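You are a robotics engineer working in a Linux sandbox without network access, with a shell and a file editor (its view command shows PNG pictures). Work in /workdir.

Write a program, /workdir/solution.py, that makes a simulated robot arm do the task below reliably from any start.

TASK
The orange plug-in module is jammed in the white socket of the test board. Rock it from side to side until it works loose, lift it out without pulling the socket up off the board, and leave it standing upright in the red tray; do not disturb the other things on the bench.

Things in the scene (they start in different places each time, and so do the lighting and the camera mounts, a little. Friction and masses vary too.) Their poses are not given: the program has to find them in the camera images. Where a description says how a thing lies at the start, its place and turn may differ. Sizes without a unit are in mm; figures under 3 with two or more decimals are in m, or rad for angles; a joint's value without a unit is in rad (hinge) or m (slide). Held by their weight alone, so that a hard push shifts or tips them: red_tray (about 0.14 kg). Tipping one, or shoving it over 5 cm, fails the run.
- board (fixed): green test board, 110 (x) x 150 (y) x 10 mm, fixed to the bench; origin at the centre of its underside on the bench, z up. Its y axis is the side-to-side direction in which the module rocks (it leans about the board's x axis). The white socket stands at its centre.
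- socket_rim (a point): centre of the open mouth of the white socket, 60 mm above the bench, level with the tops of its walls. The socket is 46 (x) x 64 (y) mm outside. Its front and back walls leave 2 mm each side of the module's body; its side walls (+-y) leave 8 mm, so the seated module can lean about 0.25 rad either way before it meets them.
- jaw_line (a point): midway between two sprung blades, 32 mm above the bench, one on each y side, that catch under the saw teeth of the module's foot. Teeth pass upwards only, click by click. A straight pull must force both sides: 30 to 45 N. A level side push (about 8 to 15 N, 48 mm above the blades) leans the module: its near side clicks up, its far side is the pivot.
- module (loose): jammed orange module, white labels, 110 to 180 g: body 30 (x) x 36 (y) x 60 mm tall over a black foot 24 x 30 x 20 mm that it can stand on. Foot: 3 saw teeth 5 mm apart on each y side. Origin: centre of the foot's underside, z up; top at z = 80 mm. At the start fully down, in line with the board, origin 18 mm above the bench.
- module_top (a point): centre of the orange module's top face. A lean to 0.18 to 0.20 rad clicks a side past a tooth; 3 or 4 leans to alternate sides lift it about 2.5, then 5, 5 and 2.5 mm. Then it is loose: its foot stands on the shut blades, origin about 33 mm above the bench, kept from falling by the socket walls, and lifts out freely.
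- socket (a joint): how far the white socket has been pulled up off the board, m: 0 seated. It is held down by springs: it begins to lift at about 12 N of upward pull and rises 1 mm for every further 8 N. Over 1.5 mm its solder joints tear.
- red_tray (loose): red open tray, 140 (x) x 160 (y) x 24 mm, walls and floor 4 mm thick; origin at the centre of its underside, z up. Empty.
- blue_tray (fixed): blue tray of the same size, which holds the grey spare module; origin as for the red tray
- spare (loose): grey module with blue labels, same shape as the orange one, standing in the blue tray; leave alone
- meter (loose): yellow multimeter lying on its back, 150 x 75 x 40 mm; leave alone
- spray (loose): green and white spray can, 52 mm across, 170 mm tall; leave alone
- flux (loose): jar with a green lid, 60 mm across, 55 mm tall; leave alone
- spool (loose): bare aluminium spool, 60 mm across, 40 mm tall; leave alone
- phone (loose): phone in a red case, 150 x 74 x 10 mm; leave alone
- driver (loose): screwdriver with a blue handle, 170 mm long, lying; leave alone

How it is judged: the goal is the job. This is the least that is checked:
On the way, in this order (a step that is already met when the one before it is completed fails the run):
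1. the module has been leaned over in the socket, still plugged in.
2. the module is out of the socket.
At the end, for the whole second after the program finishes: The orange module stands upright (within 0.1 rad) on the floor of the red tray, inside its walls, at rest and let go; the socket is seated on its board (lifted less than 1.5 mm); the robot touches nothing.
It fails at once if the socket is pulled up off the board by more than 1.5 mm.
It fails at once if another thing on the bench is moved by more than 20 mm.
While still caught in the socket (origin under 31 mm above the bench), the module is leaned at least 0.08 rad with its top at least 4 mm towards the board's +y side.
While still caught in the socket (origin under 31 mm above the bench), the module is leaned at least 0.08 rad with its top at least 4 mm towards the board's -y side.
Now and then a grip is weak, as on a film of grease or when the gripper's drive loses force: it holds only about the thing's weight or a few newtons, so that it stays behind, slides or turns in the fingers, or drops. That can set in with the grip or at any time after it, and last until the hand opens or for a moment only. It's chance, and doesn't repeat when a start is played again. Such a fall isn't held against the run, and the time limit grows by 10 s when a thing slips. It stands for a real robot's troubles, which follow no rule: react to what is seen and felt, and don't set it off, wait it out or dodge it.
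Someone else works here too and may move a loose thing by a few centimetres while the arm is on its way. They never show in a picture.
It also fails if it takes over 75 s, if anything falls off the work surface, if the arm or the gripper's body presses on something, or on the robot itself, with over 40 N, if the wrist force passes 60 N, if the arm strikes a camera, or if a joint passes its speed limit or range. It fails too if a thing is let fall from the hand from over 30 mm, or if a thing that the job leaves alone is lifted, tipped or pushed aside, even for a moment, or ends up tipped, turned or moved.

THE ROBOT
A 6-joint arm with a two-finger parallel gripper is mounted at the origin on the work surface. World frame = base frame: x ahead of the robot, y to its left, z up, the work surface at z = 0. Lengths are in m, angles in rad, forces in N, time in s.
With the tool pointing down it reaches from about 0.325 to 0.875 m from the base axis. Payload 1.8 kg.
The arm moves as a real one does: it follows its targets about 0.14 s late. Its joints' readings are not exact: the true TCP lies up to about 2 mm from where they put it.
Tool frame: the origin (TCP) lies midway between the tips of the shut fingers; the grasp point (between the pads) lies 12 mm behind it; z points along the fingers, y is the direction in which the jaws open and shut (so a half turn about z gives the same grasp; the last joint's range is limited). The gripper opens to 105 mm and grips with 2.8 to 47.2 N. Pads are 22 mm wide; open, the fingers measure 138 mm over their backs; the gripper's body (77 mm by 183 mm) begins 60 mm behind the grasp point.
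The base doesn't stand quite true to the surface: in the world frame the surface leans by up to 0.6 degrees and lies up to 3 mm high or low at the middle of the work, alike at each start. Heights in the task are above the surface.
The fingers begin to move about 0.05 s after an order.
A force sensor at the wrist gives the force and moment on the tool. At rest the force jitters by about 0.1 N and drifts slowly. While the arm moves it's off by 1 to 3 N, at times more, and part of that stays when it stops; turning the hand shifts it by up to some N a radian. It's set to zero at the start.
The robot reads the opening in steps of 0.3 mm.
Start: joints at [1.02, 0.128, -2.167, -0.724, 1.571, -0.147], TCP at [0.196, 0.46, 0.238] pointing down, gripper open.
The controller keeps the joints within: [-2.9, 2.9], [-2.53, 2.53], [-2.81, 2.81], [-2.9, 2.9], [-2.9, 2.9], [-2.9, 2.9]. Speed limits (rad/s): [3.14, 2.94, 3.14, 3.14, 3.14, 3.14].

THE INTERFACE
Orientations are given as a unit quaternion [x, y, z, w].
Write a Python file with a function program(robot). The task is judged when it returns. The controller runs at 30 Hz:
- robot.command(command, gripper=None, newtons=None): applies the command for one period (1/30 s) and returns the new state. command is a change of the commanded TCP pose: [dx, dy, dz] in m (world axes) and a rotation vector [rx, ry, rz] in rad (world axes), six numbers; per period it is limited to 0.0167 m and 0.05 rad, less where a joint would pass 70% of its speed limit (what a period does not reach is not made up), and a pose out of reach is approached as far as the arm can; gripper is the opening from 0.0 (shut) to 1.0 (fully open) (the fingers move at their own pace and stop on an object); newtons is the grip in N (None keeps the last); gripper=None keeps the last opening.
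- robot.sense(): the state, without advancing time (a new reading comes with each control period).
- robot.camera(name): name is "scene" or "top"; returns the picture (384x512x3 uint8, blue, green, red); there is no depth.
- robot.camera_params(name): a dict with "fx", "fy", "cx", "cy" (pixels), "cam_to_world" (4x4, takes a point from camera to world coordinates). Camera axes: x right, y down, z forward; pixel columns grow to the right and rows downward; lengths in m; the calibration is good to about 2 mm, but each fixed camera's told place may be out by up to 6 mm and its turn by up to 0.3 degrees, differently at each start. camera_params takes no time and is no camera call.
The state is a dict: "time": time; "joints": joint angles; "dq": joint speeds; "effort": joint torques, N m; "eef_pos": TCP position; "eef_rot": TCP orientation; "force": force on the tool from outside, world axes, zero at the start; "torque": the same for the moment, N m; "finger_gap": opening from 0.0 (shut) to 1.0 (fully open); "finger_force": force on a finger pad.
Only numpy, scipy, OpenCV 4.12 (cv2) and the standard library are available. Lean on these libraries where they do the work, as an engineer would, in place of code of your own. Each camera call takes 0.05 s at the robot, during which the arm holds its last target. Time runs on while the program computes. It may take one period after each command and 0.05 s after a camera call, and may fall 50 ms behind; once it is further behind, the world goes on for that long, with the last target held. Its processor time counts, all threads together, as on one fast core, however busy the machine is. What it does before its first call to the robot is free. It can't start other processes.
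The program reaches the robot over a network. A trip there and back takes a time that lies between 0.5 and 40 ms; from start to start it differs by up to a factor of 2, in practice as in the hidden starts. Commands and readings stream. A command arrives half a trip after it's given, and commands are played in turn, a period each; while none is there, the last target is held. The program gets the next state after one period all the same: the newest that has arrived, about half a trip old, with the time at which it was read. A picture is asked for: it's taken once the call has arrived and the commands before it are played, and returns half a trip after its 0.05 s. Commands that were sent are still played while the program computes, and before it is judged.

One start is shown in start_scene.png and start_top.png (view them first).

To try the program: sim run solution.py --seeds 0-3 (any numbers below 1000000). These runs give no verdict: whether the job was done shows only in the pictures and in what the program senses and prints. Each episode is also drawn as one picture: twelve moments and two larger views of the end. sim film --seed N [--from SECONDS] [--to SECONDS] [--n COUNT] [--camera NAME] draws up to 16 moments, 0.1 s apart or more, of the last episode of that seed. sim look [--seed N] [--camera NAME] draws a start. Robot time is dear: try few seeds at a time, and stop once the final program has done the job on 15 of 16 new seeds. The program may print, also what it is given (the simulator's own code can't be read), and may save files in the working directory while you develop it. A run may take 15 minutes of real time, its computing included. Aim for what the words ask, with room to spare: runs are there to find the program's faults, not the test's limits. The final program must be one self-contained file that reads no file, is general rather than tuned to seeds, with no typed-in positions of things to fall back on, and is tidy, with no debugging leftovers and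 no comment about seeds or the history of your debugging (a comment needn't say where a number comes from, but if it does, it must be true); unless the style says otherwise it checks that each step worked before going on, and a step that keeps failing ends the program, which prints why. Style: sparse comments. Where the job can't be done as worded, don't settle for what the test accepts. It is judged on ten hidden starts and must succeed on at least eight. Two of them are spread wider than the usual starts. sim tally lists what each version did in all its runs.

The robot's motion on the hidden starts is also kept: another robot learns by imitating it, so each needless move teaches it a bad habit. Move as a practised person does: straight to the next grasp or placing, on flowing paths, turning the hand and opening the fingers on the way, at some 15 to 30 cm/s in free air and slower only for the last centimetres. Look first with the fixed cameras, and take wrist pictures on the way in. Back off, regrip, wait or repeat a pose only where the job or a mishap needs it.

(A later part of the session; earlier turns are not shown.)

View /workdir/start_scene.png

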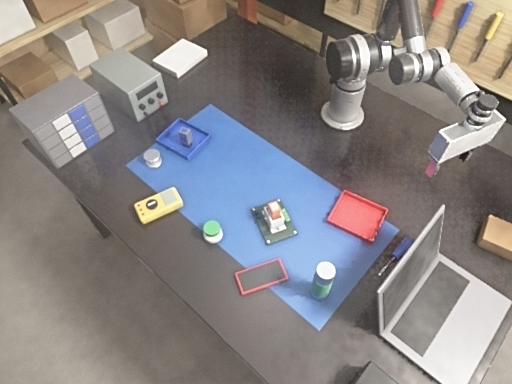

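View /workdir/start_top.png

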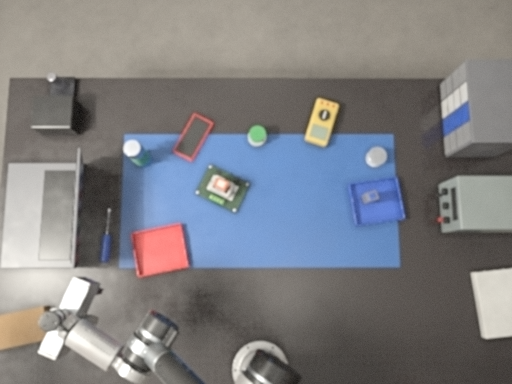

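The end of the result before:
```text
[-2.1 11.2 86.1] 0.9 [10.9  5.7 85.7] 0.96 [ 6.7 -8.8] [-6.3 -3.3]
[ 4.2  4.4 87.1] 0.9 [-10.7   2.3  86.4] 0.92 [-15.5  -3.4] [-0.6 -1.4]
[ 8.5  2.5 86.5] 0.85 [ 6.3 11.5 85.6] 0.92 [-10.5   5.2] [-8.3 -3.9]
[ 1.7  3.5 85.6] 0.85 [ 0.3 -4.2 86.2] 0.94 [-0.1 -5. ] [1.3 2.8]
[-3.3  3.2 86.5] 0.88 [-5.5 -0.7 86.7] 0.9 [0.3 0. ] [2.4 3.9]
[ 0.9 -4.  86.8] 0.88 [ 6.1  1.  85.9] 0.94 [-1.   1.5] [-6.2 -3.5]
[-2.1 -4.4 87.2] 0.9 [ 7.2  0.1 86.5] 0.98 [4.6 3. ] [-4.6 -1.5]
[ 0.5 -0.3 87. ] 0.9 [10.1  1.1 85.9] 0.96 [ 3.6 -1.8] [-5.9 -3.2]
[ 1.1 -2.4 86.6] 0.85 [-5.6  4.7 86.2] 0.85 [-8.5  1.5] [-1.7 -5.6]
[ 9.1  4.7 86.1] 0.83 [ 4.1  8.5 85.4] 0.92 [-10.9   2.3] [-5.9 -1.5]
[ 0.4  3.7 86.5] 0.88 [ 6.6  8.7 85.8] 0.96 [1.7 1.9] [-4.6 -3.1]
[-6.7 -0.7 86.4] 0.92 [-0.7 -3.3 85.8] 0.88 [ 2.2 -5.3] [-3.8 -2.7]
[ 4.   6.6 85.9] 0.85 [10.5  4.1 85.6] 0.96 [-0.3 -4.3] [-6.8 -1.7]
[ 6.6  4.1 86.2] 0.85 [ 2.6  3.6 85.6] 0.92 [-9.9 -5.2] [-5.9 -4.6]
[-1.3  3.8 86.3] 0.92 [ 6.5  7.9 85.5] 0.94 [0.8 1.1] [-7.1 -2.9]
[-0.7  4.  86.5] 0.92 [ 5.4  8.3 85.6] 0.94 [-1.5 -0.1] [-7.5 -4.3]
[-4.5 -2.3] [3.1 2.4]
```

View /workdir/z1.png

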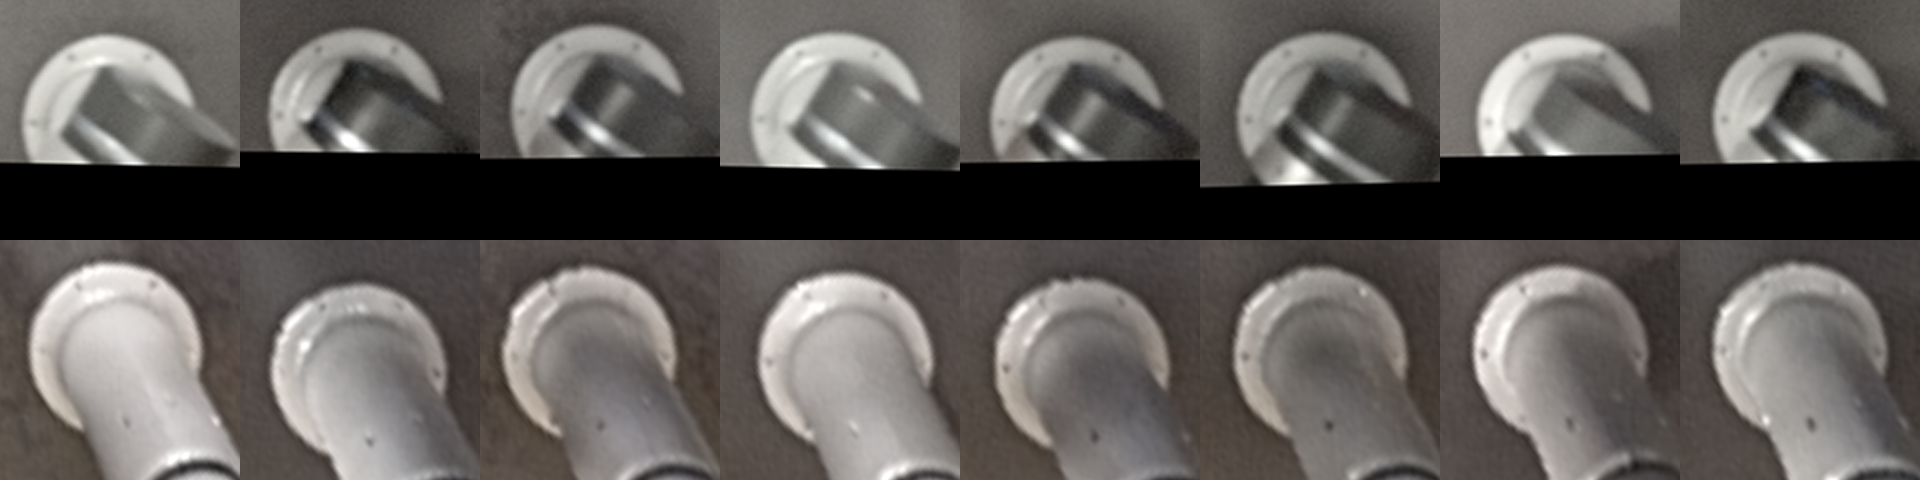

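```bash
cd /workdir; mkdir -p logs; python3 - <<'E'
s=open('per.py').read().split("if __name__")[0]
s+='''
def base(view):
    step=.0015
    im,corner=view.plan((0,0),.135,step,.006)
    g=im.mean(2)
    a=np.linspace(-1.9,1.9,48)+np.arctan2(view.eye[1],view.eye[0])
    u=np.stack([np.cos(a),np.sin(a)],1)
    r=np.arange(.06,.115,.0005)
    prof=sample(g,corner,step,u[:,None]*r[:,None])
    dr=-ndimage.gaussian_filter1d(prof,4,axis=1,order=1)
    k=dr.argmax(1);pts=u*r[k][:,None]
    f=optimize.least_squares(lambda p:np.linalg.norm(pts-p[:2],axis=1)-p[2],[0,0,.083],loss='cauchy',f_scale=.001)
    return f.x
import pickle
def program(robot):
    top=View(robot.camera('top'),robot.camera_params('top'))
    top.eye[:2]-=base(top)[:2]
    c,s=rough_board(top)
    a,sa,pa=fit_board(top,c,np.arange(-1.57,1.57,.05),.021)
    print(a)
    s=robot.sense();C=dict(p=s['eef_pos'].copy(),R=Rot.from_quat(s['eef_rot']));L=[]
    def step(p,R,tag,g=None,n=None):
        s=robot.command(np.r_[p-C['p'],(R*C['R'].inv()).as_rotvec()],g,n);C['p']=p.copy();C['R']=R
        L.append(dict(s,cp=p.copy(),cR=R.as_quat(),tag=tag));return s
    def move(p,R,T,tag,g=None):
        p0,R0=C['p'],C['R'];rv=(R*R0.inv()).as_rotvec();n=int(T*30)
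        for i in range(1,n+1):
            u=i/n;u=u*u*(3-2*u);step(p0+(p-p0)*u,Rot.from_rotvec(rv*u)*R0,tag,g)
    B=Rot.from_euler('z',a[2]);R0=B*Rot.from_euler('x',np.pi)
    ex,ey,ez=B.as_matrix().T
    try:
        move(np.r_[a[:2],.14],R0,2.6,'go',.7);move(np.r_[a[:2],.071],R0,.8,'down')
        move(C['p'],R0,.5,'wait')
        f0=robot.sense()['force'].copy()
        for i in range(45):
            f=robot.sense()['force']-f0
            step(C['p']+ey*(f@ey)*0.001/30,R0,'close',0,40)
        g=C['p'].copy()
        for d in (-ez,ey,ex):
            move(g+d*.001,R0,.1,'probe');move(C['p'],R0,.5,'probe');move(g,R0,.1,'probe');move(C['p'],R0,.4,'probe')
        th=0;off=np.zeros(3);h=np.zeros(2);piv=np.r_[g[:2],.032];zc=0
        for k,t1 in enumerate((.21,-.21,.21,-.06,0)):
            t0=th;n=int(30*(abs(t1-t0)/.25+.3))
            for i in range(1,n+1):
                u=i/n;th=t0+(t1-t0)*u*u*(3-2*u)
                zc=max(h[0]-.015*np.sin(th),h[1]+.015*np.sin(th))
                for j,sg in((0,1),(1,-1)): h[j]=max(h[j],min(.015,.005*np.floor((zc+sg*.015*np.sin(th)-.0005)/.005)))
                f=robot.sense()['force']-f0
                off+=np.array([f@ex*.0003,f@ey*.0005,f[2]*.0003])@B.as_matrix().T/30
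                Q=Rot.from_rotvec(-ex*th)
                step(piv+Q.apply(g-piv+ez*zc)+off,Q*R0,'rock%d'%k);L[-1].update(th=th,off=B.inv().apply(off),zc=zc)
        p=C['p'].copy()
        for i in range(60):
            s=step(C['p']+ez*(.0003 if i<20 else .0015),R0,'lift')
            if s['force'][2]-f0[2]<-12:break
        move(C['p'],R0,.6,'hold')
    finally:
        pickle.dump(dict(L=L,a=a,f0=f0),open('logs/e1.pkl','wb'))
'''
open('e1.py','w').write(s)
E
sim run e1.py --seeds 0
cat > pl.py <<'E'
import pickle,numpy as np,sys
from scipy.spatial.transform import Rotation as Rot
np.set_printoptions(precision=2,suppress=True,linewidth=200,floatmode='fixed')
d=pickle.load(open(sys.argv[1],'rb'));B=Rot.from_euler('z',d['a'][2]).inv();o=np.r_[d['a'][:2],0]
for i,s in enumerate(d['L']):
    if i%(8 if s['tag']=='go' else 2):continue
    z=B.apply(Rot.from_quat(s['eef_rot']).apply([0,0,-1]))
    print('%.2f'%s['time'],s['tag'],B.apply(s['cp']-o)*1000,B.apply(s['eef_pos']-s['cp'])*1000,'th %.3f'%z[1],'F',B.apply(s['force']),'M',B.apply(s['torque']),'%.1f %.1f'%(s['finger_gap']*105,s['finger_force']),s.get('off',np.zeros(3))[1:]*1000)
E
python3 pl.py logs/e1.pkl
```

```text
seed 0: ran (19.62 s)
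  peaks (forces smoothed over 0.04 s; joint_speed as a share of its limit): {'wrist_N': 24.75, 'joint_speed': 0.26}
  printed:
    [ 0.58476658 -0.03851364 -0.48277294]
seed 0 drawn, picture: /workdir/pics/film_17_0.png
1 run
0.08 go [-575.04  260.38  237.54] [-0.28  0.13  0.05] th 0.002 F [-0.00 -0.17  0.06] M [ 0.00 -0.00 -0.00] 105.0 0.0 [0.00 0.00]
0.35 go [-554.11  250.90  233.99] [-15.43   6.93   2.63] th 0.003 F [-1.00  1.03  0.46] M [0.02 0.04 0.00] 74.8 0.0 [0.00 0.00]
0.62 go [-505.24  228.78  225.70] [-26.26  12.36   5.43] th 0.000 F [-0.19  0.37 -0.29] M [ 0.02 -0.01 -0.01] 73.5 0.0 [0.00 0.00]
0.88 go [-435.90  197.38  213.94] [-35.36  16.84   7.41] th -0.001 F [ 1.30 -0.33 -0.46] M [ 0.01 -0.04 -0.01] 73.5 0.0 [0.00 0.00]
1.15 go [-353.52  160.07  199.96] [-40.85  19.86  10.13] th -0.005 F [ 3.79  0.57 -0.33] M [ 0.00 -0.12 -0.02] 73.5 0.0 [0.00 0.00]
1.42 go [-265.55  120.24  185.04] [-42.34  21.40  13.69] th -0.010 F [ 4.86 -0.27 -0.49] M [-0.00 -0.19 -0.05] 73.5 0.0 [0.00 0.00]
1.68 go [-179.45   81.25  170.44] [-44.63  17.25   9.00] th -0.000 F [ 6.43 -1.61 -0.27] M [-0.06 -0.24 -0.04] 73.5 0.0 [0.00 0.00]
1.95 go [-102.65   46.48  157.41] [-39.62  15.21   8.18] th 0.000 F [ 8.88 -2.05 -0.61] M [-0.11 -0.30 -0.07] 73.5 0.0 [0.00 0.00]
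2.22 go [-42.62  19.30 147.23] [-28.65  12.19   8.92] th -0.004 F [ 8.31 -4.87  0.58] M [-0.16 -0.32 -0.09] 73.5 0.0 [0.00 0.00]
2.48 go [ -6.79   3.07 141.15] [-16.22   6.28   6.57] th -0.003 F [ 8.90 -5.31 -0.36] M [-0.20 -0.33 -0.09] 73.5 0.0 [0.00 0.00]
2.68 down [  0.00   0.00 139.65] [-3.72  1.53  3.32] th -0.002 F [ 9.22 -5.36 -0.47] M [-0.21 -0.34 -0.11] 73.5 0.0 [0.00 0.00]
2.75 down [  0.00   0.00 137.04] [-1.51  0.72  4.72] th -0.001 F [ 9.02 -5.17 -0.46] M [-0.21 -0.34 -0.09] 73.5 0.0 [0.00 0.00]
2.82 down [  0.00   0.00 132.26] [-0.96  0.54  8.08] th -0.001 F [ 9.21 -5.17  0.34] M [-0.19 -0.34 -0.10] 73.5 0.0 [0.00 0.00]
2.88 down [  0.00   0.00 125.81] [-1.45  0.40 11.29] th 0.001 F [ 8.66 -5.59 -0.42] M [-0.20 -0.28 -0.09] 73.5 0.0 [0.00 0.00]
2.95 down [  0.00   0.00 118.17] [ 0.34  0.93 15.71] th -0.001 F [ 9.11 -4.96  0.72] M [-0.19 -0.32 -0.10] 73.5 0.0 [0.00 0.00]
3.02 down [  0.00   0.00 109.80] [ 2.49  1.42 19.01] th -0.001 F [ 9.08 -6.27  0.87] M [-0.20 -0.32 -0.10] 73.5 0.0 [0.00 0.00]
3.08 down [  0.00   0.00 101.20] [ 3.75  1.79 20.37] th -0.002 F [ 9.31 -4.30  0.65] M [-0.18 -0.34 -0.11] 73.5 0.0 [0.00 0.00]
3.15 down [ 0.00  0.00 92.83] [ 3.55  1.72 19.76] th -0.002 F [ 9.15 -5.20 -0.33] M [-0.19 -0.32 -0.09] 73.5 0.0 [0.00 0.00]
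3.22 down [ 0.00  0.00 85.19] [ 3.26  1.64 18.33] th -0.001 F [ 9.04 -5.75  0.40] M [-0.19 -0.31 -0.09] 73.5 0.0 [0.00 0.00]
3.28 down [ 0.00  0.00 78.74] [ 3.08  1.59 16.15] th -0.001 F [ 9.13 -5.24 -0.13] M [-0.20 -0.32 -0.09] 73.5 0.0 [0.00 0.00]
3.35 down [ 0.00  0.00 73.96] [ 2.87  1.52 13.03] th -0.001 F [ 9.17 -5.86  0.02] M [-0.19 -0.33 -0.08] 73.5 0.0 [0.00 0.00]
3.42 down [ 0.00  0.00 71.35] [2.25 1.33 8.78] th -0.000 F [ 8.55 -5.53 -0.10] M [-0.20 -0.32 -0.09] 73.5 0.0 [0.00 0.00]
3.48 wait [ 0.00  0.00 71.00] [1.27 1.03 3.81] th 0.000 F [ 8.56 -4.84 -0.49] M [-0.19 -0.31 -0.09] 73.5 0.0 [0.00 0.00]
3.55 wait [ 0.00  0.00 71.00] [0.53 0.81 0.92] th 0.001 F [ 8.90 -5.24 -0.77] M [-0.20 -0.30 -0.10] 73.5 0.0 [0.00 0.00]
3.62 wait [ 0.00  0.00 71.00] [0.43 0.79 0.53] th 0.001 F [ 8.61 -5.26 -0.34] M [-0.20 -0.31 -0.09] 73.5 0.0 [0.00 0.00]
3.68 wait [ 0.00  0.00 71.00] [0.53 0.81 0.70] th 0.000 F [ 8.87 -5.07 -0.05] M [-0.19 -0.32 -0.09] 73.5 0.0 [0.00 0.00]
3.75 wait [ 0.00  0.00 71.00] [0.37 0.77 0.62] th 0.000 F [ 8.87 -5.11 -0.38] M [-0.20 -0.31 -0.09] 73.5 0.0 [0.00 0.00]
3.82 wait [ 0.00  0.00 71.00] [0.20 0.71 0.52] th 0.000 F [ 9.01 -5.05 -0.15] M [-0.20 -0.32 -0.10] 73.5 0.0 [0.00 0.00]
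3.88 wait [ 0.00  0.00 71.00] [0.08 0.68 0.44] th 0.000 F [ 8.97 -5.27 -0.15] M [-0.20 -0.32 -0.09] 73.5 0.0 [0.00 0.00]
3.95 wait [ 0.00  0.00 71.00] [-0.01  0.65  0.39] th 0.000 F [ 8.86 -5.17 -0.18] M [-0.20 -0.32 -0.10] 73.5 0.0 [0.00 0.00]
4.02 close [ 0.00 -0.00 71.00] [-0.07  0.63  0.35] th 0.000 F [ 8.66 -5.19 -0.16] M [-0.20 -0.32 -0.10] 72.9 0.0 [0.00 0.00]
4.08 close [-0.00 -0.00 71.00] [-0.11  0.63  0.32] th 0.000 F [ 8.81 -5.24 -0.14] M [-0.19 -0.32 -0.10] 64.6 0.0 [0.00 0.00]
4.15 close [ 0.00 -0.01 71.00] [-0.14  0.62  0.30] th 0.000 F [ 8.64 -5.10 -0.06] M [-0.18 -0.32 -0.10] 52.8 0.0 [0.00 0.00]
4.22 close [ 0.00 -0.01 71.00] [-0.17  0.61  0.28] th 0.000 F [ 8.97 -5.01  0.00] M [-0.18 -0.31 -0.08] 40.5 0.0 [0.00 0.00]
4.28 close [ 0.00  0.01 71.00] [-0.17  0.59  0.29] th 0.001 F [ 8.83 -4.45 -0.30] M [-0.07 -0.29 -0.16] 35.8 39.9 [0.00 0.00]
4.35 close [ 0.00  0.06 71.00] [-0.17  0.53  0.29] th 0.001 F [ 8.87 -4.53 -0.06] M [-0.09 -0.30 -0.16] 35.8 39.9 [0.00 0.00]
4.42 close [ 0.00  0.11 71.00] [-0.17  0.49  0.29] th 0.001 F [ 8.85 -4.32 -0.12] M [-0.08 -0.30 -0.15] 35.8 39.9 [0.00 0.00]
4.48 close [ 0.00  0.16 71.00] [-0.16  0.43  0.29] th 0.001 F [ 8.76 -4.44 -0.17] M [-0.06 -0.29 -0.14] 35.8 39.9 [0.00 0.00]
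4.55 close [ 0.00  0.21 71.00] [-0.16  0.39  0.29] th 0.001 F [ 8.82 -4.38 -0.06] M [-0.07 -0.30 -0.15] 35.8 39.9 [0.00 0.00]
4.62 close [ 0.00  0.26 71.00] [-0.17  0.33  0.28] th 0.001 F [ 8.81 -4.61 -0.25] M [-0.08 -0.31 -0.14] 35.8 39.9 [0.00 0.00]
4.68 close [ 0.00  0.31 71.00] [-0.17  0.29  0.28] th 0.001 F [ 8.72 -4.58  0.03] M [-0.07 -0.30 -0.14] 35.8 39.9 [0.00 0.00]
4.75 close [ 0.00  0.35 71.00] [-0.16  0.24  0.29] th 0.001 F [ 8.90 -4.54 -0.01] M [-0.07 -0.30 -0.13] 35.8 39.9 [0.00 0.00]
4.82 close [ 0.00  0.40 71.00] [-0.17  0.20  0.29] th 0.001 F [ 8.81 -4.43 -0.20] M [-0.07 -0.30 -0.14] 35.8 39.9 [0.00 0.00]
4.88 close [ 0.00  0.44 71.00] [-0.17  0.16  0.29] th 0.001 F [ 8.74 -4.45 -0.16] M [-0.08 -0.29 -0.15] 35.8 39.9 [0.00 0.00]
4.95 close [ 0.00  0.49 71.00] [-0.17  0.09  0.28] th 0.001 F [ 8.83 -4.37 -0.17] M [-0.07 -0.30 -0.13] 35.8 39.9 [0.00 0.00]
5.02 close [ 0.00  0.55 71.00] [-0.17  0.05  0.29] th 0.001 F [ 8.79 -4.53 -0.07] M [-0.07 -0.31 -0.15] 35.8 39.9 [0.00 0.00]
5.08 close [ 0.00  0.59 71.00] [-0.17  0.01  0.29] th 0.001 F [ 8.86 -4.48 -0.19] M [-0.09 -0.31 -0.10] 35.8 39.9 [0.00 0.00]
5.15 close [ 0.00  0.64 71.00] [-0.17 -0.04  0.28] th 0.001 F [ 8.76 -4.48 -0.20] M [-0.08 -0.30 -0.11] 35.8 39.9 [0.00 0.00]
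5.22 close [ 0.00  0.69 71.00] [-0.17 -0.09  0.28] th 0.001 F [ 8.86 -4.52 -0.07] M [-0.09 -0.31 -0.10] 35.8 39.9 [0.00 0.00]
5.28 close [ 0.00  0.72 71.00] [-0.16 -0.14  0.28] th 0.001 F [ 8.91 -4.43 -0.21] M [-0.09 -0.31 -0.10] 35.8 39.9 [0.00 0.00]
5.35 close [ 0.00  0.77 71.00] [-0.16 -0.18  0.29] th 0.001 F [ 8.85 -4.29  0.06] M [-0.08 -0.31 -0.10] 35.8 39.9 [0.00 0.00]
5.42 close [ 0.00  0.82 71.00] [-0.17 -0.23  0.28] th 0.001 F [ 8.85 -4.42 -0.22] M [-0.09 -0.31 -0.09] 35.8 39.9 [0.00 0.00]
5.48 probe [ 0.00  0.85 70.74] [-0.17 -0.26  0.55] th 0.001 F [ 8.86 -4.41 -0.16] M [-0.08 -0.32 -0.06] 35.8 39.9 [0.00 0.00]
5.55 probe [ 0.00  0.85 70.00] [-0.17 -0.25  1.29] th 0.001 F [ 8.94 -4.52 -0.00] M [-0.08 -0.32 -0.07] 35.8 39.9 [0.00 0.00]
5.62 probe [ 0.00  0.85 70.00] [-0.17 -0.26  1.28] th 0.001 F [ 8.82 -4.46 -0.02] M [-0.07 -0.32 -0.07] 35.8 39.9 [0.00 0.00]
5.68 probe [ 0.00  0.85 70.00] [-0.17 -0.26  1.29] th 0.001 F [ 8.95 -4.44 -0.06] M [-0.08 -0.31 -0.06] 35.8 39.9 [0.00 0.00]
5.75 probe [ 0.00  0.85 70.00] [-0.16 -0.25  1.29] th 0.001 F [ 8.88 -4.47 -0.27] M [-0.08 -0.32 -0.06] 35.8 39.9 [0.00 0.00]
5.82 probe [ 0.00  0.85 70.00] [-0.16 -0.25  1.29] th 0.001 F [ 8.90 -4.33 -0.30] M [-0.10 -0.30 -0.07] 35.8 39.9 [0.00 0.00]
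5.88 probe [ 0.00  0.85 70.00] [-0.14 -0.25  1.30] th 0.000 F [ 8.14 -4.76 -2.39] M [-0.14 -0.15 -0.06] 35.8 39.9 [0.00 0.00]
5.95 probe [ 0.00  0.85 70.00] [-0.14 -0.25  1.30] th 0.000 F [ 8.19 -4.74 -2.48] M [-0.14 -0.16 -0.06] 35.8 39.9 [0.00 0.00]
6.02 probe [ 0.00  0.85 70.00] [-0.14 -0.25  1.30] th 0.000 F [ 8.05 -4.67 -2.45] M [-0.15 -0.16 -0.07] 35.8 39.9 [0.00 0.00]
6.08 probe [ 0.00  0.85 70.26] [-0.14 -0.25  1.05] th 0.000 F [ 8.14 -4.69 -2.51] M [-0.15 -0.16 -0.07] 35.8 39.9 [0.00 0.00]
6.15 probe [ 0.00  0.85 71.00] [-0.14 -0.25  0.31] th 0.000 F [ 8.27 -4.75 -2.52] M [-0.14 -0.15 -0.06] 35.8 39.9 [0.00 0.00]
6.22 probe [ 0.00  0.85 71.00] [-0.14 -0.25  0.30] th 0.000 F [ 8.06 -4.79 -2.44] M [-0.14 -0.16 -0.07] 35.8 39.9 [0.00 0.00]
6.28 probe [ 0.00  0.85 71.00] [-0.14 -0.25  0.30] th 0.000 F [ 7.95 -4.80 -2.55] M [-0.15 -0.16 -0.07] 35.8 39.9 [0.00 0.00]
6.35 probe [ 0.00  0.85 71.00] [-0.14 -0.25  0.30] th 0.000 F [ 8.12 -4.67 -2.34] M [-0.15 -0.16 -0.07] 35.8 39.9 [0.00 0.00]
6.42 probe [ 0.00  0.85 71.00] [-0.14 -0.25  0.31] th 0.000 F [ 8.12 -4.68 -2.53] M [-0.13 -0.16 -0.06] 35.8 39.9 [0.00 0.00]
6.48 probe [ 0.00  0.85 71.00] [-0.15 -0.25  0.30] th 0.001 F [ 8.07 -4.71 -2.44] M [-0.15 -0.15 -0.07] 35.8 39.9 [0.00 0.00]
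6.55 probe [ 0.00  0.85 71.00] [-0.15 -0.25  0.30] th 0.001 F [ 8.17 -4.75 -2.42] M [-0.14 -0.15 -0.08] 35.8 39.9 [0.00 0.00]
6.62 probe [ 0.00  1.59 71.00] [-0.14 -0.99  0.30] th 0.000 F [ 8.06 -4.60 -2.42] M [-0.15 -0.15 -0.08] 35.8 39.9 [0.00 0.00]
6.68 probe [ 0.00  1.85 71.00] [-0.14 -1.26  0.30] th 0.001 F [ 8.30 -4.74 -2.51] M [-0.14 -0.16 -0.06] 35.8 39.9 [0.00 0.00]
6.75 probe [ 0.00  1.85 71.00] [-0.14 -1.25  0.30] th 0.001 F [ 8.22 -4.63 -2.31] M [-0.14 -0.16 -0.03] 35.8 39.9 [0.00 0.00]
6.82 probe [ 0.00  1.85 71.00] [-0.16 -1.23  0.30] th 0.001 F [ 8.73 -5.09 -2.89] M [-0.21 -0.27 -0.03] 35.8 39.9 [0.00 0.00]
6.88 probe [ 0.00  1.85 71.00] [-0.24 -1.13  0.31] th 0.002 F [10.08 -7.36 -3.26] M [-0.65 -0.56 -0.06] 35.8 39.9 [0.00 0.00]
6.95 probe [ 0.00  1.85 71.00] [-0.27 -1.08  0.31] th 0.003 F [10.54 -8.65 -3.15] M [-0.95 -0.69 -0.07] 35.8 39.9 [0.00 0.00]
7.02 probe [ 0.00  1.85 71.00] [-0.26 -1.05  0.32] th 0.003 F [10.10 -9.79 -3.85] M [-1.19 -0.62 -0.07] 35.8 39.9 [0.00 0.00]
7.08 probe [ 0.00  1.85 71.00] [-0.20 -0.92  0.34] th 0.003 F [  9.28 -10.13  -6.81] M [-1.28 -0.38 -0.08] 35.8 39.9 [0.00 0.00]
7.15 probe [ 0.00  1.85 71.00] [-0.22 -0.77  0.35] th 0.003 F [  9.39 -10.25  -8.26] M [-1.30 -0.46 -0.10] 35.8 39.9 [0.00 0.00]
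7.22 probe [ 0.00  1.11 71.00] [-0.24  0.04  0.36] th 0.003 F [  9.76 -10.38  -8.65] M [-1.32 -0.54 -0.11] 35.8 39.9 [0.00 0.00]
7.28 probe [ 0.00  0.85 71.00] [-0.24  0.30  0.36] th 0.003 F [  9.86 -10.20  -8.56] M [-1.33 -0.54 -0.10] 35.8 39.9 [0.00 0.00]
7.35 probe [ 0.00  0.85 71.00] [-0.24  0.30  0.36] th 0.003 F [  9.83 -10.11  -8.50] M [-1.32 -0.53 -0.10] 35.8 39.9 [0.00 0.00]
7.42 probe [ 0.00  0.85 71.00] [-0.24  0.30  0.36] th 0.003 F [  9.72 -10.34  -8.76] M [-1.33 -0.54 -0.09] 35.8 39.9 [0.00 0.00]
7.48 probe [ 0.00  0.85 71.00] [-0.24  0.30  0.36] th 0.003 F [  9.87 -10.22  -8.65] M [-1.33 -0.53 -0.10] 35.8 39.9 [0.00 0.00]
7.55 probe [ 0.00  0.85 71.00] [-0.24  0.30  0.36] th 0.003 F [  9.79 -10.34  -8.50] M [-1.33 -0.54 -0.09] 35.8 39.9 [0.00 0.00]
7.62 probe [ 0.00  0.85 71.00] [-0.23  0.30  0.36] th 0.003 F [  9.80 -10.30  -8.51] M [-1.34 -0.54 -0.09] 35.8 39.9 [0.00 0.00]
7.68 probe [ 0.26  0.85 71.00] [-0.50  0.30  0.36] th 0.003 F [  9.82 -10.38  -8.57] M [-1.34 -0.54 -0.10] 35.8 39.9 [0.00 0.00]
7.75 probe [ 1.00  0.85 71.00] [-1.24  0.30  0.36] th 0.003 F [  9.79 -10.33  -8.72] M [-1.33 -0.54 -0.09] 35.8 39.9 [0.00 0.00]
7.82 probe [ 1.00  0.85 71.00] [-1.24  0.30  0.36] th 0.003 F [  9.80 -10.20  -8.60] M [-1.32 -0.53 -0.10] 35.8 39.9 [0.00 0.00]
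7.88 probe [ 1.00  0.85 71.00] [-1.20  0.32  0.37] th 0.003 F [  8.98 -10.72  -9.59] M [-1.36 -0.36 -0.09] 35.8 39.9 [0.00 0.00]
7.95 probe [ 1.00  0.85 71.00] [-1.15  0.37  0.37] th 0.003 F [ 8.13 -9.74 -9.42] M [-1.21 -0.17 -0.10] 35.8 39.9 [0.00 0.00]
8.02 probe [ 1.00  0.85 71.00] [-1.08  0.40  0.35] th 0.003 F [  6.85 -10.45  -8.75] M [-1.33  0.11 -0.10] 35.8 39.9 [0.00 0.00]
8.08 probe [ 1.00  0.85 71.00] [-1.06  0.40  0.35] th 0.003 F [  6.70 -10.37  -8.66] M [-1.35  0.17 -0.11] 35.8 39.9 [0.00 0.00]
8.15 probe [ 1.00  0.85 71.00] [-1.06  0.40  0.35] th 0.003 F [  6.55 -10.29  -8.56] M [-1.34  0.15 -0.11] 35.8 39.9 [0.00 0.00]
8.22 probe [ 1.00  0.85 71.00] [-1.05  0.40  0.36] th 0.003 F [  6.59 -10.48  -8.55] M [-1.34  0.15 -0.11] 35.8 39.9 [0.00 0.00]
8.28 probe [ 0.74  0.85 71.00] [-0.79  0.40  0.36] th 0.003 F [  6.57 -10.46  -8.69] M [-1.34  0.16 -0.11] 35.8 39.9 [0.00 0.00]
8.35 probe [ 0.00  0.85 71.00] [-0.05  0.40  0.36] th 0.003 F [  6.57 -10.48  -8.46] M [-1.34  0.15 -0.10] 35.8 39.9 [0.00 0.00]
8.42 probe [ 0.00  0.85 71.00] [-0.06  0.40  0.35] th 0.003 F [  6.64 -10.34  -8.64] M [-1.34  0.16 -0.09] 35.8 39.9 [0.00 0.00]
8.48 probe [ 0.00  0.85 71.00] [-0.06  0.40  0.36] th 0.003 F [  6.63 -10.39  -8.61] M [-1.34  0.16 -0.10] 35.8 39.9 [0.00 0.00]
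8.55 probe [ 0.00  0.85 71.00] [-0.06  0.39  0.35] th 0.003 F [  6.49 -10.46  -8.69] M [-1.35  0.15 -0.10] 35.8 39.9 [0.00 0.00]
8.62 probe [ 0.00  0.85 71.00] [-0.06  0.40  0.35] th 0.003 F [  6.58 -10.60  -8.56] M [-1.34  0.16 -0.10] 35.8 39.9 [0.00 0.00]
8.68 probe [ 0.00  0.85 71.00] [-0.05  0.39  0.36] th 0.003 F [  6.55 -10.43  -8.67] M [-1.35  0.16 -0.09] 35.8 39.9 [0.00 0.00]
8.75 probe [ 0.00  0.85 71.00] [-0.05  0.39  0.36] th 0.003 F [  6.56 -10.48  -8.73] M [-1.34  0.16 -0.09] 35.8 39.9 [0.00 0.00]
8.82 rock0 [-0.05  0.76 70.86] [-0.01  0.49  0.50] th 0.003 F [  6.45 -10.44  -8.76] M [-1.34  0.15 -0.10] 35.8 39.9 [-0.17 -0.17]
8.88 rock0 [-0.09  0.81 70.78] [0.03 0.44 0.58] th 0.003 F [  6.59 -10.46  -8.70] M [-1.34  0.16 -0.11] 35.8 39.9 [-0.35 -0.34]
8.95 rock0 [-0.14  1.00 70.74] [0.09 0.21 0.62] th 0.004 F [ 6.25 -8.58 -8.76] M [-0.80  0.22 -0.12] 35.8 39.9 [-0.52 -0.51]
9.02 rock0 [-0.17  1.39 70.77] [0.04 0.01 0.59] th 0.009 F [ 7.15 -6.92 -4.86] M [-0.32  0.06 -0.12] 35.8 39.9 [-0.62 -0.65]
9.08 rock0 [-0.22  1.90 70.90] [ 0.22 -0.04  0.50] th 0.018 F [ 4.66 -7.74  0.39] M [-0.33  0.59 -0.10] 35.8 39.9 [-0.68 -0.72]
9.15 rock0 [-0.31  2.47 71.15] [0.48 0.00 0.32] th 0.031 F [ 2.66 -8.00  5.94] M [-0.46  1.17 -0.10] 35.8 39.9 [-0.77 -0.68]
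9.22 rock0 [-0.44  3.08 71.50] [0.65 0.09 0.10] th 0.045 F [ 2.55 -8.56  6.03] M [-0.44  1.17 -0.10] 35.8 39.8 [-0.88 -0.54]
9.28 rock0 [-0.55  3.74 71.81] [ 0.58  0.14 -0.03] th 0.061 F [ 5.54 -6.85  1.71] M [-0.08  0.51 -0.10] 35.8 39.8 [-0.98 -0.44]
9.35 rock0 [-0.61  4.47 72.02] [ 0.46  0.17 -0.05] th 0.077 F [ 8.39 -4.95 -2.25] M [ 0.41 -0.07 -0.09] 35.8 39.9 [-1.02 -0.43]
9.42 rock0 [-0.61  5.27 72.14] [0.29 0.18 0.01] th 0.095 F [10.34 -3.54 -5.45] M [ 0.90 -0.58 -0.07] 35.8 39.9 [-0.99 -0.48]
9.48 rock0 [-0.57  6.08 72.18] [0.13 0.07 0.16] th 0.114 F [11.77 -3.32 -7.45] M [ 1.09 -0.93 -0.08] 35.8 39.9 [-0.94 -0.60]
9.55 rock0 [-0.51  6.84 72.15] [ 0.18 -0.46  0.44] th 0.134 F [ 9.73 -6.22 -4.92] M [-0.21 -0.47 -0.07] 35.8 39.9 [-0.87 -0.76]
9.62 rock0 [-0.49  7.46 72.17] [ 0.19 -0.63  0.66] th 0.152 F [ 9.89 -5.09 -0.74] M [-0.40 -0.44 -0.10] 35.8 40.0 [-0.88 -0.84]
9.68 rock0 [-0.49  7.95 72.26] [ 0.28 -0.79  0.87] th 0.169 F [ 8.70 -8.08 -1.49] M [-0.65 -0.18 -0.06] 35.8 39.9 [-0.92 -0.84]
9.75 rock0 [-0.48  8.25 72.26] [ 0.07 -0.62  0.83] th 0.182 F [12.50 -8.02 -8.79] M [-0.12 -1.10  0.12] 35.8 39.9 [-1.02 -0.90]
< truncated lines 124-136 >
....124 F [  2.35 -14.16   2.29] M [-2.67  1.16 -0.34] 35.8 40.2 [-3.75 -4.19]
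10.68 rock1 [-0.11 -0.69 70.93] [1.05 7.15 2.86] th 0.105 F [  1.90 -13.16   6.48] M [-2.69  1.33 -0.37] 35.8 40.2 [-4.04 -4.12]
10.75 rock1 [-0.25 -1.84 71.43] [1.49 7.48 2.56] th 0.085 F [  1.28 -12.91   9.00] M [-2.64  1.37 -0.33] 35.8 40.3 [-4.31 -3.98]
10.82 rock1 [-0.40 -3.01 71.97] [1.87 7.77 2.23] th 0.065 F [  2.22 -12.14  10.06] M [-2.53  1.18 -0.28] 35.8 40.3 [-4.56 -3.78]
10.88 rock1 [-0.53 -4.17 72.49] [1.96 7.90 2.04] th 0.044 F [  2.81 -11.11   8.69] M [-2.37  1.05 -0.23] 35.8 40.3 [-4.78 -3.59]
10.95 rock1 [-0.64 -5.31 72.96] [1.91 7.92 1.97] th 0.023 F [  5.14 -10.34   5.38] M [-2.19  0.62 -0.19] 35.8 40.3 [-4.98 -3.42]
11.02 rock1 [-0.69 -6.37 73.34] [2.08 8.44 2.30] th -0.001 F [ 9.52 -7.68  0.26] M [-1.17 -0.40 -0.10] 35.8 40.0 [-5.09 -3.33]
11.08 rock1 [-0.67 -7.39 73.60] [2.09 8.34 2.37] th -0.022 F [ 9.69 -7.97 -0.21] M [-1.15 -0.53 -0.15] 35.8 40.0 [-5.16 -3.32]
11.15 rock1 [-0.65 -8.40 73.82] [2.05 8.26 2.39] th -0.043 F [ 9.82 -7.16 -1.27] M [-1.12 -0.66 -0.14] 35.8 40.0 [-5.26 -3.33]
11.22 rock1 [-0.63 -9.35 73.98] [1.89 8.14 2.50] th -0.064 F [11.38 -6.27 -4.72] M [-1.10 -1.02 -0.14] 35.8 40.0 [-5.31 -3.36]
11.28 rock1 [ -0.56 -10.23  74.06] [1.58 7.47 2.71] th -0.087 F [13.69 -4.57 -5.44] M [-0.68 -1.51 -0.19] 35.8 40.0 [-5.34 -3.46]
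11.35 rock1 [ -0.45 -10.99  74.08] [1.29 6.52 2.97] th -0.108 F [15.22 -1.66 -8.38] M [-0.09 -1.87 -0.21] 35.8 39.9 [-5.29 -3.58]
11.42 rock1 [ -0.32 -11.60  74.02] [1.05 5.82 3.31] th -0.127 F [ 15.70  -0.58 -12.04] M [ 0.14 -1.86 -0.29] 35.8 39.9 [-5.16 -3.76]
11.48 rock1 [ -0.19 -12.14  73.91] [0.80 5.73 3.86] th -0.144 F [12.59  0.28 -4.94] M [ 1.09 -1.14 -0.28] 35.8 39.8 [-5.03 -3.97]
11.55 rock1 [ -0.13 -12.53  73.85] [0.62 5.83 4.46] th -0.160 F [ 11.43   1.20 -10.57] M [ 0.70 -0.87 -0.26] 35.8 39.9 [-4.84 -4.10]
11.62 rock1 [ -0.07 -12.81  73.67] [0.42 5.44 4.94] th -0.173 F [ 12.31   0.86 -13.92] M [ 0.49 -1.14 -0.29] 35.8 39.9 [-4.63 -4.34]
11.68 rock1 [ -0.00 -12.98  73.44] [0.32 5.07 5.27] th -0.184 F [ 12.42   0.93 -14.17] M [ 0.34 -1.09 -0.34] 35.8 39.9 [-4.43 -4.61]
11.75 rock1 [  0.07 -13.05  73.19] [0.25 4.76 5.24] th -0.193 F [ 11.83   0.22 -13.16] M [ 0.23 -0.91 -0.33] 35.8 39.9 [-4.23 -4.89]
11.82 rock1 [  0.12 -13.01  72.96] [0.32 4.51 5.25] th -0.201 F [ 9.48 -0.26 -9.64] M [ 0.16 -0.43 -0.25] 35.8 39.9 [-4.05 -5.13]
11.88 rock2 [  0.12 -12.85  72.79] [0.46 4.25 5.32] th -0.206 F [ 7.30 -0.76 -6.88] M [ 0.09  0.06 -0.17] 35.8 39.9 [-3.89 -5.30]
11.95 rock2 [  0.08 -12.56  72.67] [0.68 3.83 5.31] th -0.209 F [ 4.47 -0.67 -0.66] M [ 0.30  0.79 -0.04] 35.8 39.9 [-3.74 -5.41]
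12.02 rock2 [ -0.03 -12.15  72.67] [0.98 3.47 5.21] th -0.210 F [ 2.02 -1.13  4.49] M [0.43 1.31 0.08] 35.8 39.9 [-3.59 -5.38]
12.08 rock2 [ -0.17 -11.64  72.73] [1.13 2.96 5.13] th -0.210 F [ 2.13 -1.35  4.82] M [0.43 1.28 0.08] 35.8 39.9 [-3.46 -5.28]
12.15 rock2 [ -0.31 -11.01  72.78] [1.38 1.96 5.04] th -0.208 F [0.65 0.99 7.64] M [1.15 1.66 0.14] 35.8 39.9 [-3.32 -5.18]
12.22 rock2 [ -0.48 -10.19  72.88] [1.78 0.48 4.90] th -0.204 F [ 0.31  4.09 11.30] M [2.13 1.69 0.16] 35.8 39.9 [-3.08 -5.00]
12.28 rock2 [-0.64 -9.24 73.32] [ 1.79 -0.31  4.38] th -0.196 F [ 1.88  5.04 17.81] M [2.70 1.26 0.06] 35.8 39.9 [-2.76 -4.74]
12.35 rock2 [-0.79 -8.22 74.02] [ 2.10 -0.74  3.62] th -0.185 F [ 0.48  3.72 21.93] M [2.66 1.58 0.12] 35.8 39.9 [-2.42 -4.38]
12.42 rock2 [-0.97 -7.19 74.83] [ 2.54 -1.07  2.75] th -0.171 F [ 0.18  1.75 23.07] M [2.47 1.51 0.11] 35.8 40.0 [-2.14 -3.92]
12.48 rock2 [-1.13 -6.15 75.64] [ 2.59 -1.44  2.12] th -0.155 F [ 4.31  2.02 17.54] M [ 2.47  0.71 -0.00] 35.8 40.1 [-1.92 -3.48]
12.55 rock2 [-1.20 -5.03 76.33] [ 2.50 -1.91  1.76] th -0.137 F [ 7.92  2.64 12.01] M [ 2.50 -0.15 -0.11] 35.8 40.1 [-1.67 -3.16]
12.62 rock2 [-1.20 -3.83 76.92] [ 2.38 -2.28  1.57] th -0.119 F [9.97 2.87 8.33] M [ 2.46 -0.61 -0.19] 35.8 40.1 [-1.41 -2.94]
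12.68 rock2 [-1.17 -2.59 77.45] [ 2.29 -2.58  1.44] th -0.099 F [11.05  2.50  6.23] M [ 2.38 -0.83 -0.23] 35.8 40.1 [-1.14 -2.78]
12.75 rock2 [-1.13 -1.33 77.92] [ 2.20 -2.81  1.29] th -0.079 F [11.29  2.13  5.77] M [ 2.38 -0.98 -0.22] 35.8 40.1 [-0.88 -2.66]
12.82 rock2 [-1.08 -0.05 78.38] [ 2.16 -2.98  1.18] th -0.058 F [11.60  2.07  4.91] M [ 2.26 -0.97 -0.22] 35.8 40.1 [-0.63 -2.54]
12.88 rock2 [-1.03  1.24 78.80] [ 2.12 -3.14  1.06] th -0.037 F [11.09  1.54  5.89] M [ 2.20 -0.96 -0.19] 35.8 40.1 [-0.40 -2.43]
12.95 rock2 [-0.98  2.51 79.21] [ 2.42 -3.87  1.14] th -0.013 F [ 9.15 -1.78 11.55] M [ 1.19 -0.40 -0.18] 35.8 40.0 [-0.18 -2.31]
13.02 rock2 [-0.95  3.68 79.66] [ 2.38 -3.92  1.02] th 0.008 F [12.16 -1.06  5.35] M [ 1.24 -0.98 -0.13] 35.8 40.0 [-0.06 -2.13]
13.08 rock2 [-0.89  4.85 80.00] [ 2.30 -3.96  0.90] th 0.029 F [12.54 -0.53  4.81] M [ 1.32 -1.12 -0.13] 35.8 40.0 [ 0.08 -2.02]
13.15 rock2 [-0.82  6.01 80.30] [ 2.22 -4.00  0.77] th 0.050 F [13.06 -1.27  3.31] M [ 1.38 -1.26 -0.13] 35.8 40.1 [ 0.22 -1.93]
13.22 rock2 [-0.74  7.11 80.54] [ 2.17 -4.00  0.69] th 0.070 F [12.49 -1.66  3.43] M [ 1.35 -1.21 -0.11] 35.8 40.1 [ 0.36 -1.86]
13.28 rock2 [-0.67  8.14 80.76] [ 2.12 -3.95  0.64] th 0.090 F [12.37 -2.16  2.80] M [ 1.30 -1.18 -0.09] 35.8 40.1 [ 0.47 -1.79]
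13.35 rock2 [-0.60  9.09 80.94] [ 2.06 -3.89  0.58] th 0.108 F [12.61 -1.78  3.45] M [ 1.40 -1.22 -0.06] 35.8 40.1 [ 0.57 -1.73]
13.42 rock2 [-0.52  9.98 81.09] [ 1.94 -3.70  0.55] th 0.127 F [13.58 -1.90  0.41] M [ 1.43 -1.52 -0.02] 35.8 40.1 [ 0.68 -1.67]
13.48 rock2 [-0.42 10.78 81.18] [ 1.73 -3.58  0.60] th 0.143 F [13.80 -2.68 -1.97] M [ 1.37 -1.65  0.02] 35.8 40.1 [ 0.79 -1.66]
13.55 rock2 [-0.35 11.32 81.31] [ 1.95 -4.11  0.91] th 0.161 F [ 9.45 -4.31  7.30] M [-0.21 -0.42  0.06] 35.8 40.0 [ 0.73 -1.59]
13.62 rock2 [-0.33 11.81 81.50] [ 1.90 -3.74  0.98] th 0.175 F [ 9.41 -5.84  6.98] M [-0.68 -0.51 -0.15] 35.8 40.0 [ 0.75 -1.44]
13.68 rock2 [-0.31 12.14 81.65] [ 1.88 -3.56  1.05] th 0.186 F [11.54 -6.29  4.44] M [-0.70 -0.90  0.14] 35.8 40.0 [ 0.72 -1.31]
13.75 rock2 [-0.26 12.32 81.75] [ 1.70 -3.41  1.01] th 0.195 F [12.66 -6.70  2.48] M [-0.63 -1.23  0.10] 35.8 40.0 [ 0.68 -1.23]
13.82 rock2 [-0.17 12.33 81.80] [ 1.50 -3.09  1.02] th 0.202 F [14.07 -8.46  0.76] M [-0.89 -1.53  0.18] 35.8 40.0 [ 0.62 -1.19]
13.88 rock3 [-0.07 12.11 81.81] [ 1.25 -2.60  1.03] th 0.207 F [ 13.63 -10.14   0.58] M [-1.31 -1.48  0.17] 35.8 40.0 [ 0.50 -1.17]
13.95 rock3 [ 0.03 11.65 81.80] [ 1.13 -2.11  1.04] th 0.208 F [ 13.64 -10.24   0.68] M [-1.29 -1.52  0.20] 35.8 40.0 [ 0.33 -1.15]
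14.02 rock3 [ 0.12 11.03 81.79] [ 1.02 -1.48  1.05] th 0.208 F [ 13.70 -10.35   0.82] M [-1.33 -1.51  0.19] 35.8 40.0 [ 0.16 -1.13]
14.08 rock3 [ 0.22 10.26 81.75] [ 0.89 -0.60  1.08] th 0.208 F [ 14.05 -12.91   1.88] M [-1.93 -1.58  0.19] 35.8 40.0 [-0.02 -1.12]
14.15 rock3 [ 0.32  9.25 81.72] [0.69 1.53 1.10] th 0.202 F [ 12.67 -15.10  -3.31] M [-2.47 -1.33  0.12] 35.8 40.0 [-0.30 -1.08]
14.22 rock3 [ 0.40  8.13 81.95] [0.66 2.71 0.82] th 0.193 F [ 12.05 -17.62   0.36] M [-3.12 -1.10  0.07] 35.8 40.0 [-0.66 -1.13]
14.28 rock3 [ 0.44  6.87 82.39] [0.83 3.37 0.34] th 0.179 F [  8.04 -17.20   8.38] M [-3.57 -0.16 -0.12] 35.8 40.0 [-1.07 -1.08]
14.35 rock3 [ 0.42  5.57 82.95] [ 0.88  3.89 -0.06] th 0.164 F [  8.19 -15.88   7.49] M [-3.41 -0.15 -0.10] 35.8 40.0 [-1.46 -0.90]
14.42 rock3 [ 0.42  4.25 83.49] [ 0.78  4.31 -0.22] th 0.146 F [  9.71 -14.64   4.65] M [-3.02 -0.47 -0.03] 35.8 40.0 [-1.82 -0.76]
14.48 rock3 [ 0.44  2.94 83.96] [ 0.67  4.49 -0.29] th 0.128 F [ 10.39 -14.01   3.17] M [-2.81 -0.73  0.01] 35.8 40.0 [-2.13 -0.68]
14.55 rock3 [ 0.47  1.63 84.39] [ 0.58  4.60 -0.35] th 0.109 F [ 11.00 -13.37   2.09] M [-2.65 -0.88  0.03] 35.8 40.0 [-2.42 -0.61]
14.62 rock3 [ 0.52  0.35 84.76] [ 0.52  4.69 -0.36] th 0.089 F [ 11.55 -12.79   0.92] M [-2.49 -0.98  0.02] 35.8 40.0 [-2.68 -0.58]
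14.68 rock3 [ 0.57 -0.90 85.09] [ 0.47  4.74 -0.35] th 0.069 F [ 11.39 -11.86   0.33] M [-2.34 -0.98  0.01] 35.8 40.0 [-2.93 -0.56]
14.75 rock3 [ 0.62 -2.08 85.39] [ 0.42  4.74 -0.36] th 0.050 F [ 11.50 -11.64   0.48] M [-2.27 -0.99 -0.01] 35.8 40.0 [-3.15 -0.55]
14.82 rock3 [ 0.65 -3.05 85.68] [0.22 6.58 0.15] th 0.023 F [ 7.66 -5.02  3.94] M [-0.28 -0.09 -0.10] 35.8 40.0 [-3.24 -0.50]
14.88 rock3 [ 0.64 -3.83 85.95] [-0.09  6.38  0.25] th 0.004 F [ 9.56 -4.18  0.91] M [ 0.10 -0.45 -0.09] 35.8 40.0 [-3.23 -0.43]
14.95 rock3 [ 0.65 -4.48 86.14] [-0.34  5.33  0.24] th -0.012 F [ 9.03 -3.80  1.32] M [ 0.14 -0.40 -0.09] 35.8 40.0 [-3.19 -0.41]
15.02 rock3 [ 0.65 -4.97 86.29] [-0.38  4.04  0.24] th -0.026 F [ 8.93 -4.32  0.75] M [ 0.08 -0.36 -0.11] 35.8 40.0 [-3.15 -0.38]
15.08 rock3 [ 0.66 -5.33 86.40] [-0.36  2.82  0.24] th -0.038 F [ 8.61 -4.14  0.85] M [-0.02 -0.36 -0.10] 35.8 40.0 [-3.12 -0.36]
15.15 rock3 [ 0.65 -5.51 86.46] [-0.30  1.75  0.25] th -0.047 F [ 8.44 -4.68  0.29] M [-0.07 -0.34 -0.10] 35.8 40.0 [-3.09 -0.34]
15.22 rock4 [ 0.65 -5.48 86.46] [-0.25  0.87  0.28] th -0.053 F [ 9.06 -4.79 -0.00] M [-0.11 -0.35 -0.12] 35.8 40.0 [-3.07 -0.33]
15.28 rock4 [ 0.65 -5.19 86.41] [-0.22  0.09  0.35] th -0.056 F [ 9.06 -4.84 -0.28] M [-0.16 -0.35 -0.11] 35.8 40.0 [-3.06 -0.33]
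15.35 rock4 [ 0.66 -4.72 86.30] [-0.21 -0.47  0.49] th -0.056 F [ 9.10 -5.27 -0.57] M [-0.22 -0.34 -0.11] 35.8 40.0 [-3.05 -0.33]
15.42 rock4 [ 0.66 -4.15 86.16] [-0.12 -1.39  0.65] th -0.055 F [ 8.64 -4.69 -0.79] M [-0.11 -0.29 -0.11] 35.8 40.0 [-3.06 -0.34]
15.48 rock4 [ 0.66 -3.52 85.99] [ 0.41 -3.98  0.72] th -0.046 F [ 8.83 -5.69 -1.03] M [-0.27 -0.34 -0.10] 35.8 40.0 [-3.04 -0.36]
15.55 rock4 [ 0.67 -2.95 85.86] [ 0.09 -5.08  0.42] th -0.036 F [10.15 -4.59  3.41] M [ 0.09 -0.61 -0.11] 35.8 40.0 [-3.05 -0.35]
15.62 rock4 [ 0.69 -2.49 85.81] [ 0.19 -4.82  0.38] th -0.024 F [ 9.50 -6.20  4.80] M [-0.50 -0.30 -0.10] 35.8 40.0 [-3.04 -0.27]
15.68 rock4 [ 0.70 -2.30 85.84] [ 0.20 -3.93  0.32] th -0.012 F [ 9.58 -7.95  3.72] M [-0.96 -0.37 -0.09] 35.8 40.0 [-3.11 -0.17]
15.75 lift [ 0.71 -2.31 86.17] [-0.00 -2.30  0.02] th -0.006 F [ 9.60 -7.19  2.48] M [-0.75 -0.36 -0.09] 35.8 40.0 [0.00 0.00]
15.82 lift [ 0.71 -2.31 86.77] [-0.30 -1.01 -0.55] th -0.002 F [ 9.20 -6.64  1.43] M [-0.58 -0.39 -0.08] 35.8 40.0 [0.00 0.00]
15.88 lift [ 0.71 -2.31 87.37] [-0.76 -0.12 -0.98] th -0.001 F [ 9.12 -5.19 -1.25] M [-0.25 -0.37 -0.08] 35.8 40.0 [0.00 0.00]
15.95 lift [ 0.71 -2.31 87.97] [-1.09  0.24 -1.21] th -0.000 F [ 8.66 -4.90 -1.89] M [-0.18 -0.30 -0.08] 35.8 40.0 [0.00 0.00]
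16.02 lift [ 0.71 -2.31 88.57] [-0.92  0.42 -1.02] th 0.000 F [ 8.72 -5.20 -1.76] M [-0.20 -0.32 -0.10] 35.8 40.0 [0.00 0.00]
16.08 lift [ 0.71 -2.31 89.17] [-0.63  0.52 -0.73] th 0.000 F [ 9.13 -5.14 -1.80] M [-0.19 -0.33 -0.09] 35.8 40.0 [0.00 0.00]
16.15 lift [ 0.71 -2.31 89.77] [-0.39  0.56 -0.50] th 0.000 F [ 8.93 -5.16 -1.92] M [-0.20 -0.32 -0.09] 35.8 40.0 [0.00 0.00]
16.22 lift [ 0.71 -2.31 90.37] [-0.26  0.58 -0.39] th 0.000 F [ 8.92 -5.24 -1.71] M [-0.20 -0.32 -0.10] 35.8 40.0 [0.00 0.00]
16.28 lift [ 0.71 -2.31 90.97] [-0.18  0.58 -0.33] th 0.000 F [ 8.77 -5.26 -1.81] M [-0.20 -0.32 -0.09] 35.8 40.0 [0.00 0.00]
16.35 lift [ 0.71 -2.31 91.57] [-0.12  0.59 -0.30] th 0.000 F [ 8.79 -5.37 -1.58] M [-0.19 -0.31 -0.09] 35.8 40.0 [0.00 0.00]
16.42 lift [ 0.71 -2.31 93.37] [-0.08  0.59 -1.48] th 0.000 F [ 8.86 -5.59 -1.68] M [-0.21 -0.32 -0.10] 35.8 40.0 [0.00 0.00]
16.48 lift [ 0.71 -2.31 96.37] [-0.20  0.55 -3.82] th 0.000 F [ 9.13 -5.13 -2.11] M [-0.20 -0.33 -0.09] 35.8 40.0 [0.00 0.00]
16.55 lift [ 0.71 -2.31 99.37] [-0.47  0.46 -5.34] th 0.001 F [ 8.69 -5.02 -2.20] M [-0.18 -0.31 -0.10] 35.8 40.0 [0.00 0.00]
16.62 lift [  0.71  -2.31 102.37] [-0.38  0.49 -5.49] th 0.001 F [ 8.87 -5.40 -2.16] M [-0.20 -0.31 -0.09] 35.8 40.0 [0.00 0.00]
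16.68 lift [  0.71  -2.31 105.37] [-0.06  0.58 -4.90] th 0.000 F [ 8.45 -5.31 -1.80] M [-0.20 -0.33 -0.10] 35.8 40.0 [0.00 0.00]
16.75 lift [  0.71  -2.31 108.37] [ 0.17  0.64 -4.33] th 0.000 F [ 8.69 -5.12 -1.64] M [-0.20 -0.32 -0.11] 35.8 40.0 [0.00 0.00]
16.82 lift [  0.71  -2.31 111.37] [ 0.24  0.66 -4.11] th -0.000 F [ 9.14 -5.02 -1.68] M [-0.20 -0.32 -0.09] 35.8 40.0 [0.00 0.00]
16.88 lift [  0.71  -2.31 114.37] [ 0.18  0.65 -4.18] th 0.000 F [ 9.58 -5.19 -1.50] M [-0.20 -0.34 -0.11] 35.8 40.0 [0.00 0.00]
16.95 lift [  0.71  -2.31 117.37] [ 0.11  0.62 -4.36] th 0.000 F [ 9.27 -5.61 -1.96] M [-0.21 -0.33 -0.10] 35.8 40.0 [0.00 0.00]
17.02 lift [  0.71  -2.31 120.37] [ 0.05  0.60 -4.52] th 0.000 F [ 8.99 -5.33 -1.55] M [-0.20 -0.33 -0.10] 35.8 40.0 [0.00 0.00]
17.08 lift [  0.71  -2.31 123.37] [ 0.03  0.59 -4.62] th 0.000 F [ 9.13 -5.24 -1.08] M [-0.19 -0.32 -0.10] 35.8 40.0 [0.00 0.00]
17.15 lift [  0.71  -2.31 126.37] [ 0.02  0.59 -4.65] th 0.000 F [ 8.66 -5.19 -1.50] M [-0.20 -0.33 -0.09] 35.8 40.0 [0.00 0.00]
17.22 lift [  0.71  -2.31 129.37] [ 0.02  0.59 -4.65] th 0.000 F [ 9.01 -5.27 -2.03] M [-0.19 -0.30 -0.10] 35.8 40.0 [0.00 0.00]
17.28 lift [  0.71  -2.31 132.37] [ 0.02  0.60 -4.65] th 0.000 F [ 8.95 -5.15 -1.79] M [-0.19 -0.34 -0.09] 35.8 40.0 [0.00 0.00]
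17.35 lift [  0.71  -2.31 135.37] [ 0.02  0.59 -4.65] th 0.000 F [ 9.07 -5.37 -2.07] M [-0.20 -0.32 -0.09] 35.8 40.0 [0.00 0.00]
17.42 lift [  0.71  -2.31 138.37] [ 0.02  0.59 -4.66] th 0.000 F [ 8.88 -5.45 -2.32] M [-0.21 -0.32 -0.09] 35.8 40.0 [0.00 0.00]
17.48 lift [  0.71  -2.31 141.37] [ 0.02  0.59 -4.66] th 0.000 F [ 9.10 -5.28 -2.35] M [-0.21 -0.33 -0.10] 35.8 40.0 [0.00 0.00]
17.55 lift [  0.71  -2.31 144.37] [ 0.02  0.59 -4.66] th 0.000 F [ 8.84 -5.04 -2.45] M [-0.20 -0.32 -0.10] 35.8 40.0 [0.00 0.00]
17.62 lift [  0.71  -2.31 147.37] [ 0.01  0.59 -4.67] th 0.000 F [ 8.82 -4.94 -2.21] M [-0.19 -0.32 -0.10] 35.8 40.0 [0.00 0.00]
17.68 lift [  0.71  -2.31 150.37] [ 0.01  0.59 -4.68] th 0.000 F [ 8.31 -5.23 -1.88] M [-0.19 -0.32 -0.09] 35.8 40.0 [0.00 0.00]
17.75 hold [  0.71  -2.31 151.87] [ 0.01  0.59 -3.18] th 0.000 F [ 8.62 -5.16 -1.88] M [-0.19 -0.31 -0.09] 35.8 40.0 [0.00 0.00]
17.82 hold [  0.71  -2.31 151.87] [ 0.17  0.64 -0.25] th 0.000 F [ 8.85 -5.26 -1.43] M [-0.19 -0.32 -0.08] 35.8 40.0 [0.00 0.00]
17.88 hold [  0.71  -2.31 151.87] [0.46 0.72 1.62] th -0.000 F [ 8.92 -4.95 -1.50] M [-0.19 -0.32 -0.09] 35.8 40.0 [0.00 0.00]
17.95 hold [  0.71  -2.31 151.87] [0.35 0.69 1.80] th -0.000 F [ 8.88 -4.84 -1.69] M [-0.18 -0.33 -0.10] 35.8 40.0 [0.00 0.00]
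18.02 hold [  0.71  -2.31 151.87] [0.21 0.65 1.66] th -0.000 F [ 8.81 -5.15 -1.93] M [-0.20 -0.32 -0.09] 35.8 40.0 [0.00 0.00]
18.08 hold [  0.71  -2.31 151.87] [0.19 0.65 1.65] th -0.000 F [ 9.13 -5.07 -1.87] M [-0.19 -0.33 -0.10] 35.8 40.0 [0.00 0.00]
18.15 hold [  0.71  -2.31 151.87] [0.20 0.64 1.65] th -0.000 F [ 9.17 -5.06 -1.68] M [-0.19 -0.33 -0.09] 35.8 40.0 [0.00 0.00]
18.22 hold [  0.71  -2.31 151.87] [0.20 0.65 1.65] th -0.000 F [ 9.13 -5.10 -1.70] M [-0.19 -0.33 -0.10] 35.8 40.0 [0.00 0.00]
18.28 hold [  0.71  -2.31 151.87] [0.19 0.64 1.64] th -0.000 F [ 9.17 -5.00 -1.84] M [-0.19 -0.32 -0.10] 35.8 40.0 [0.00 0.00]
```

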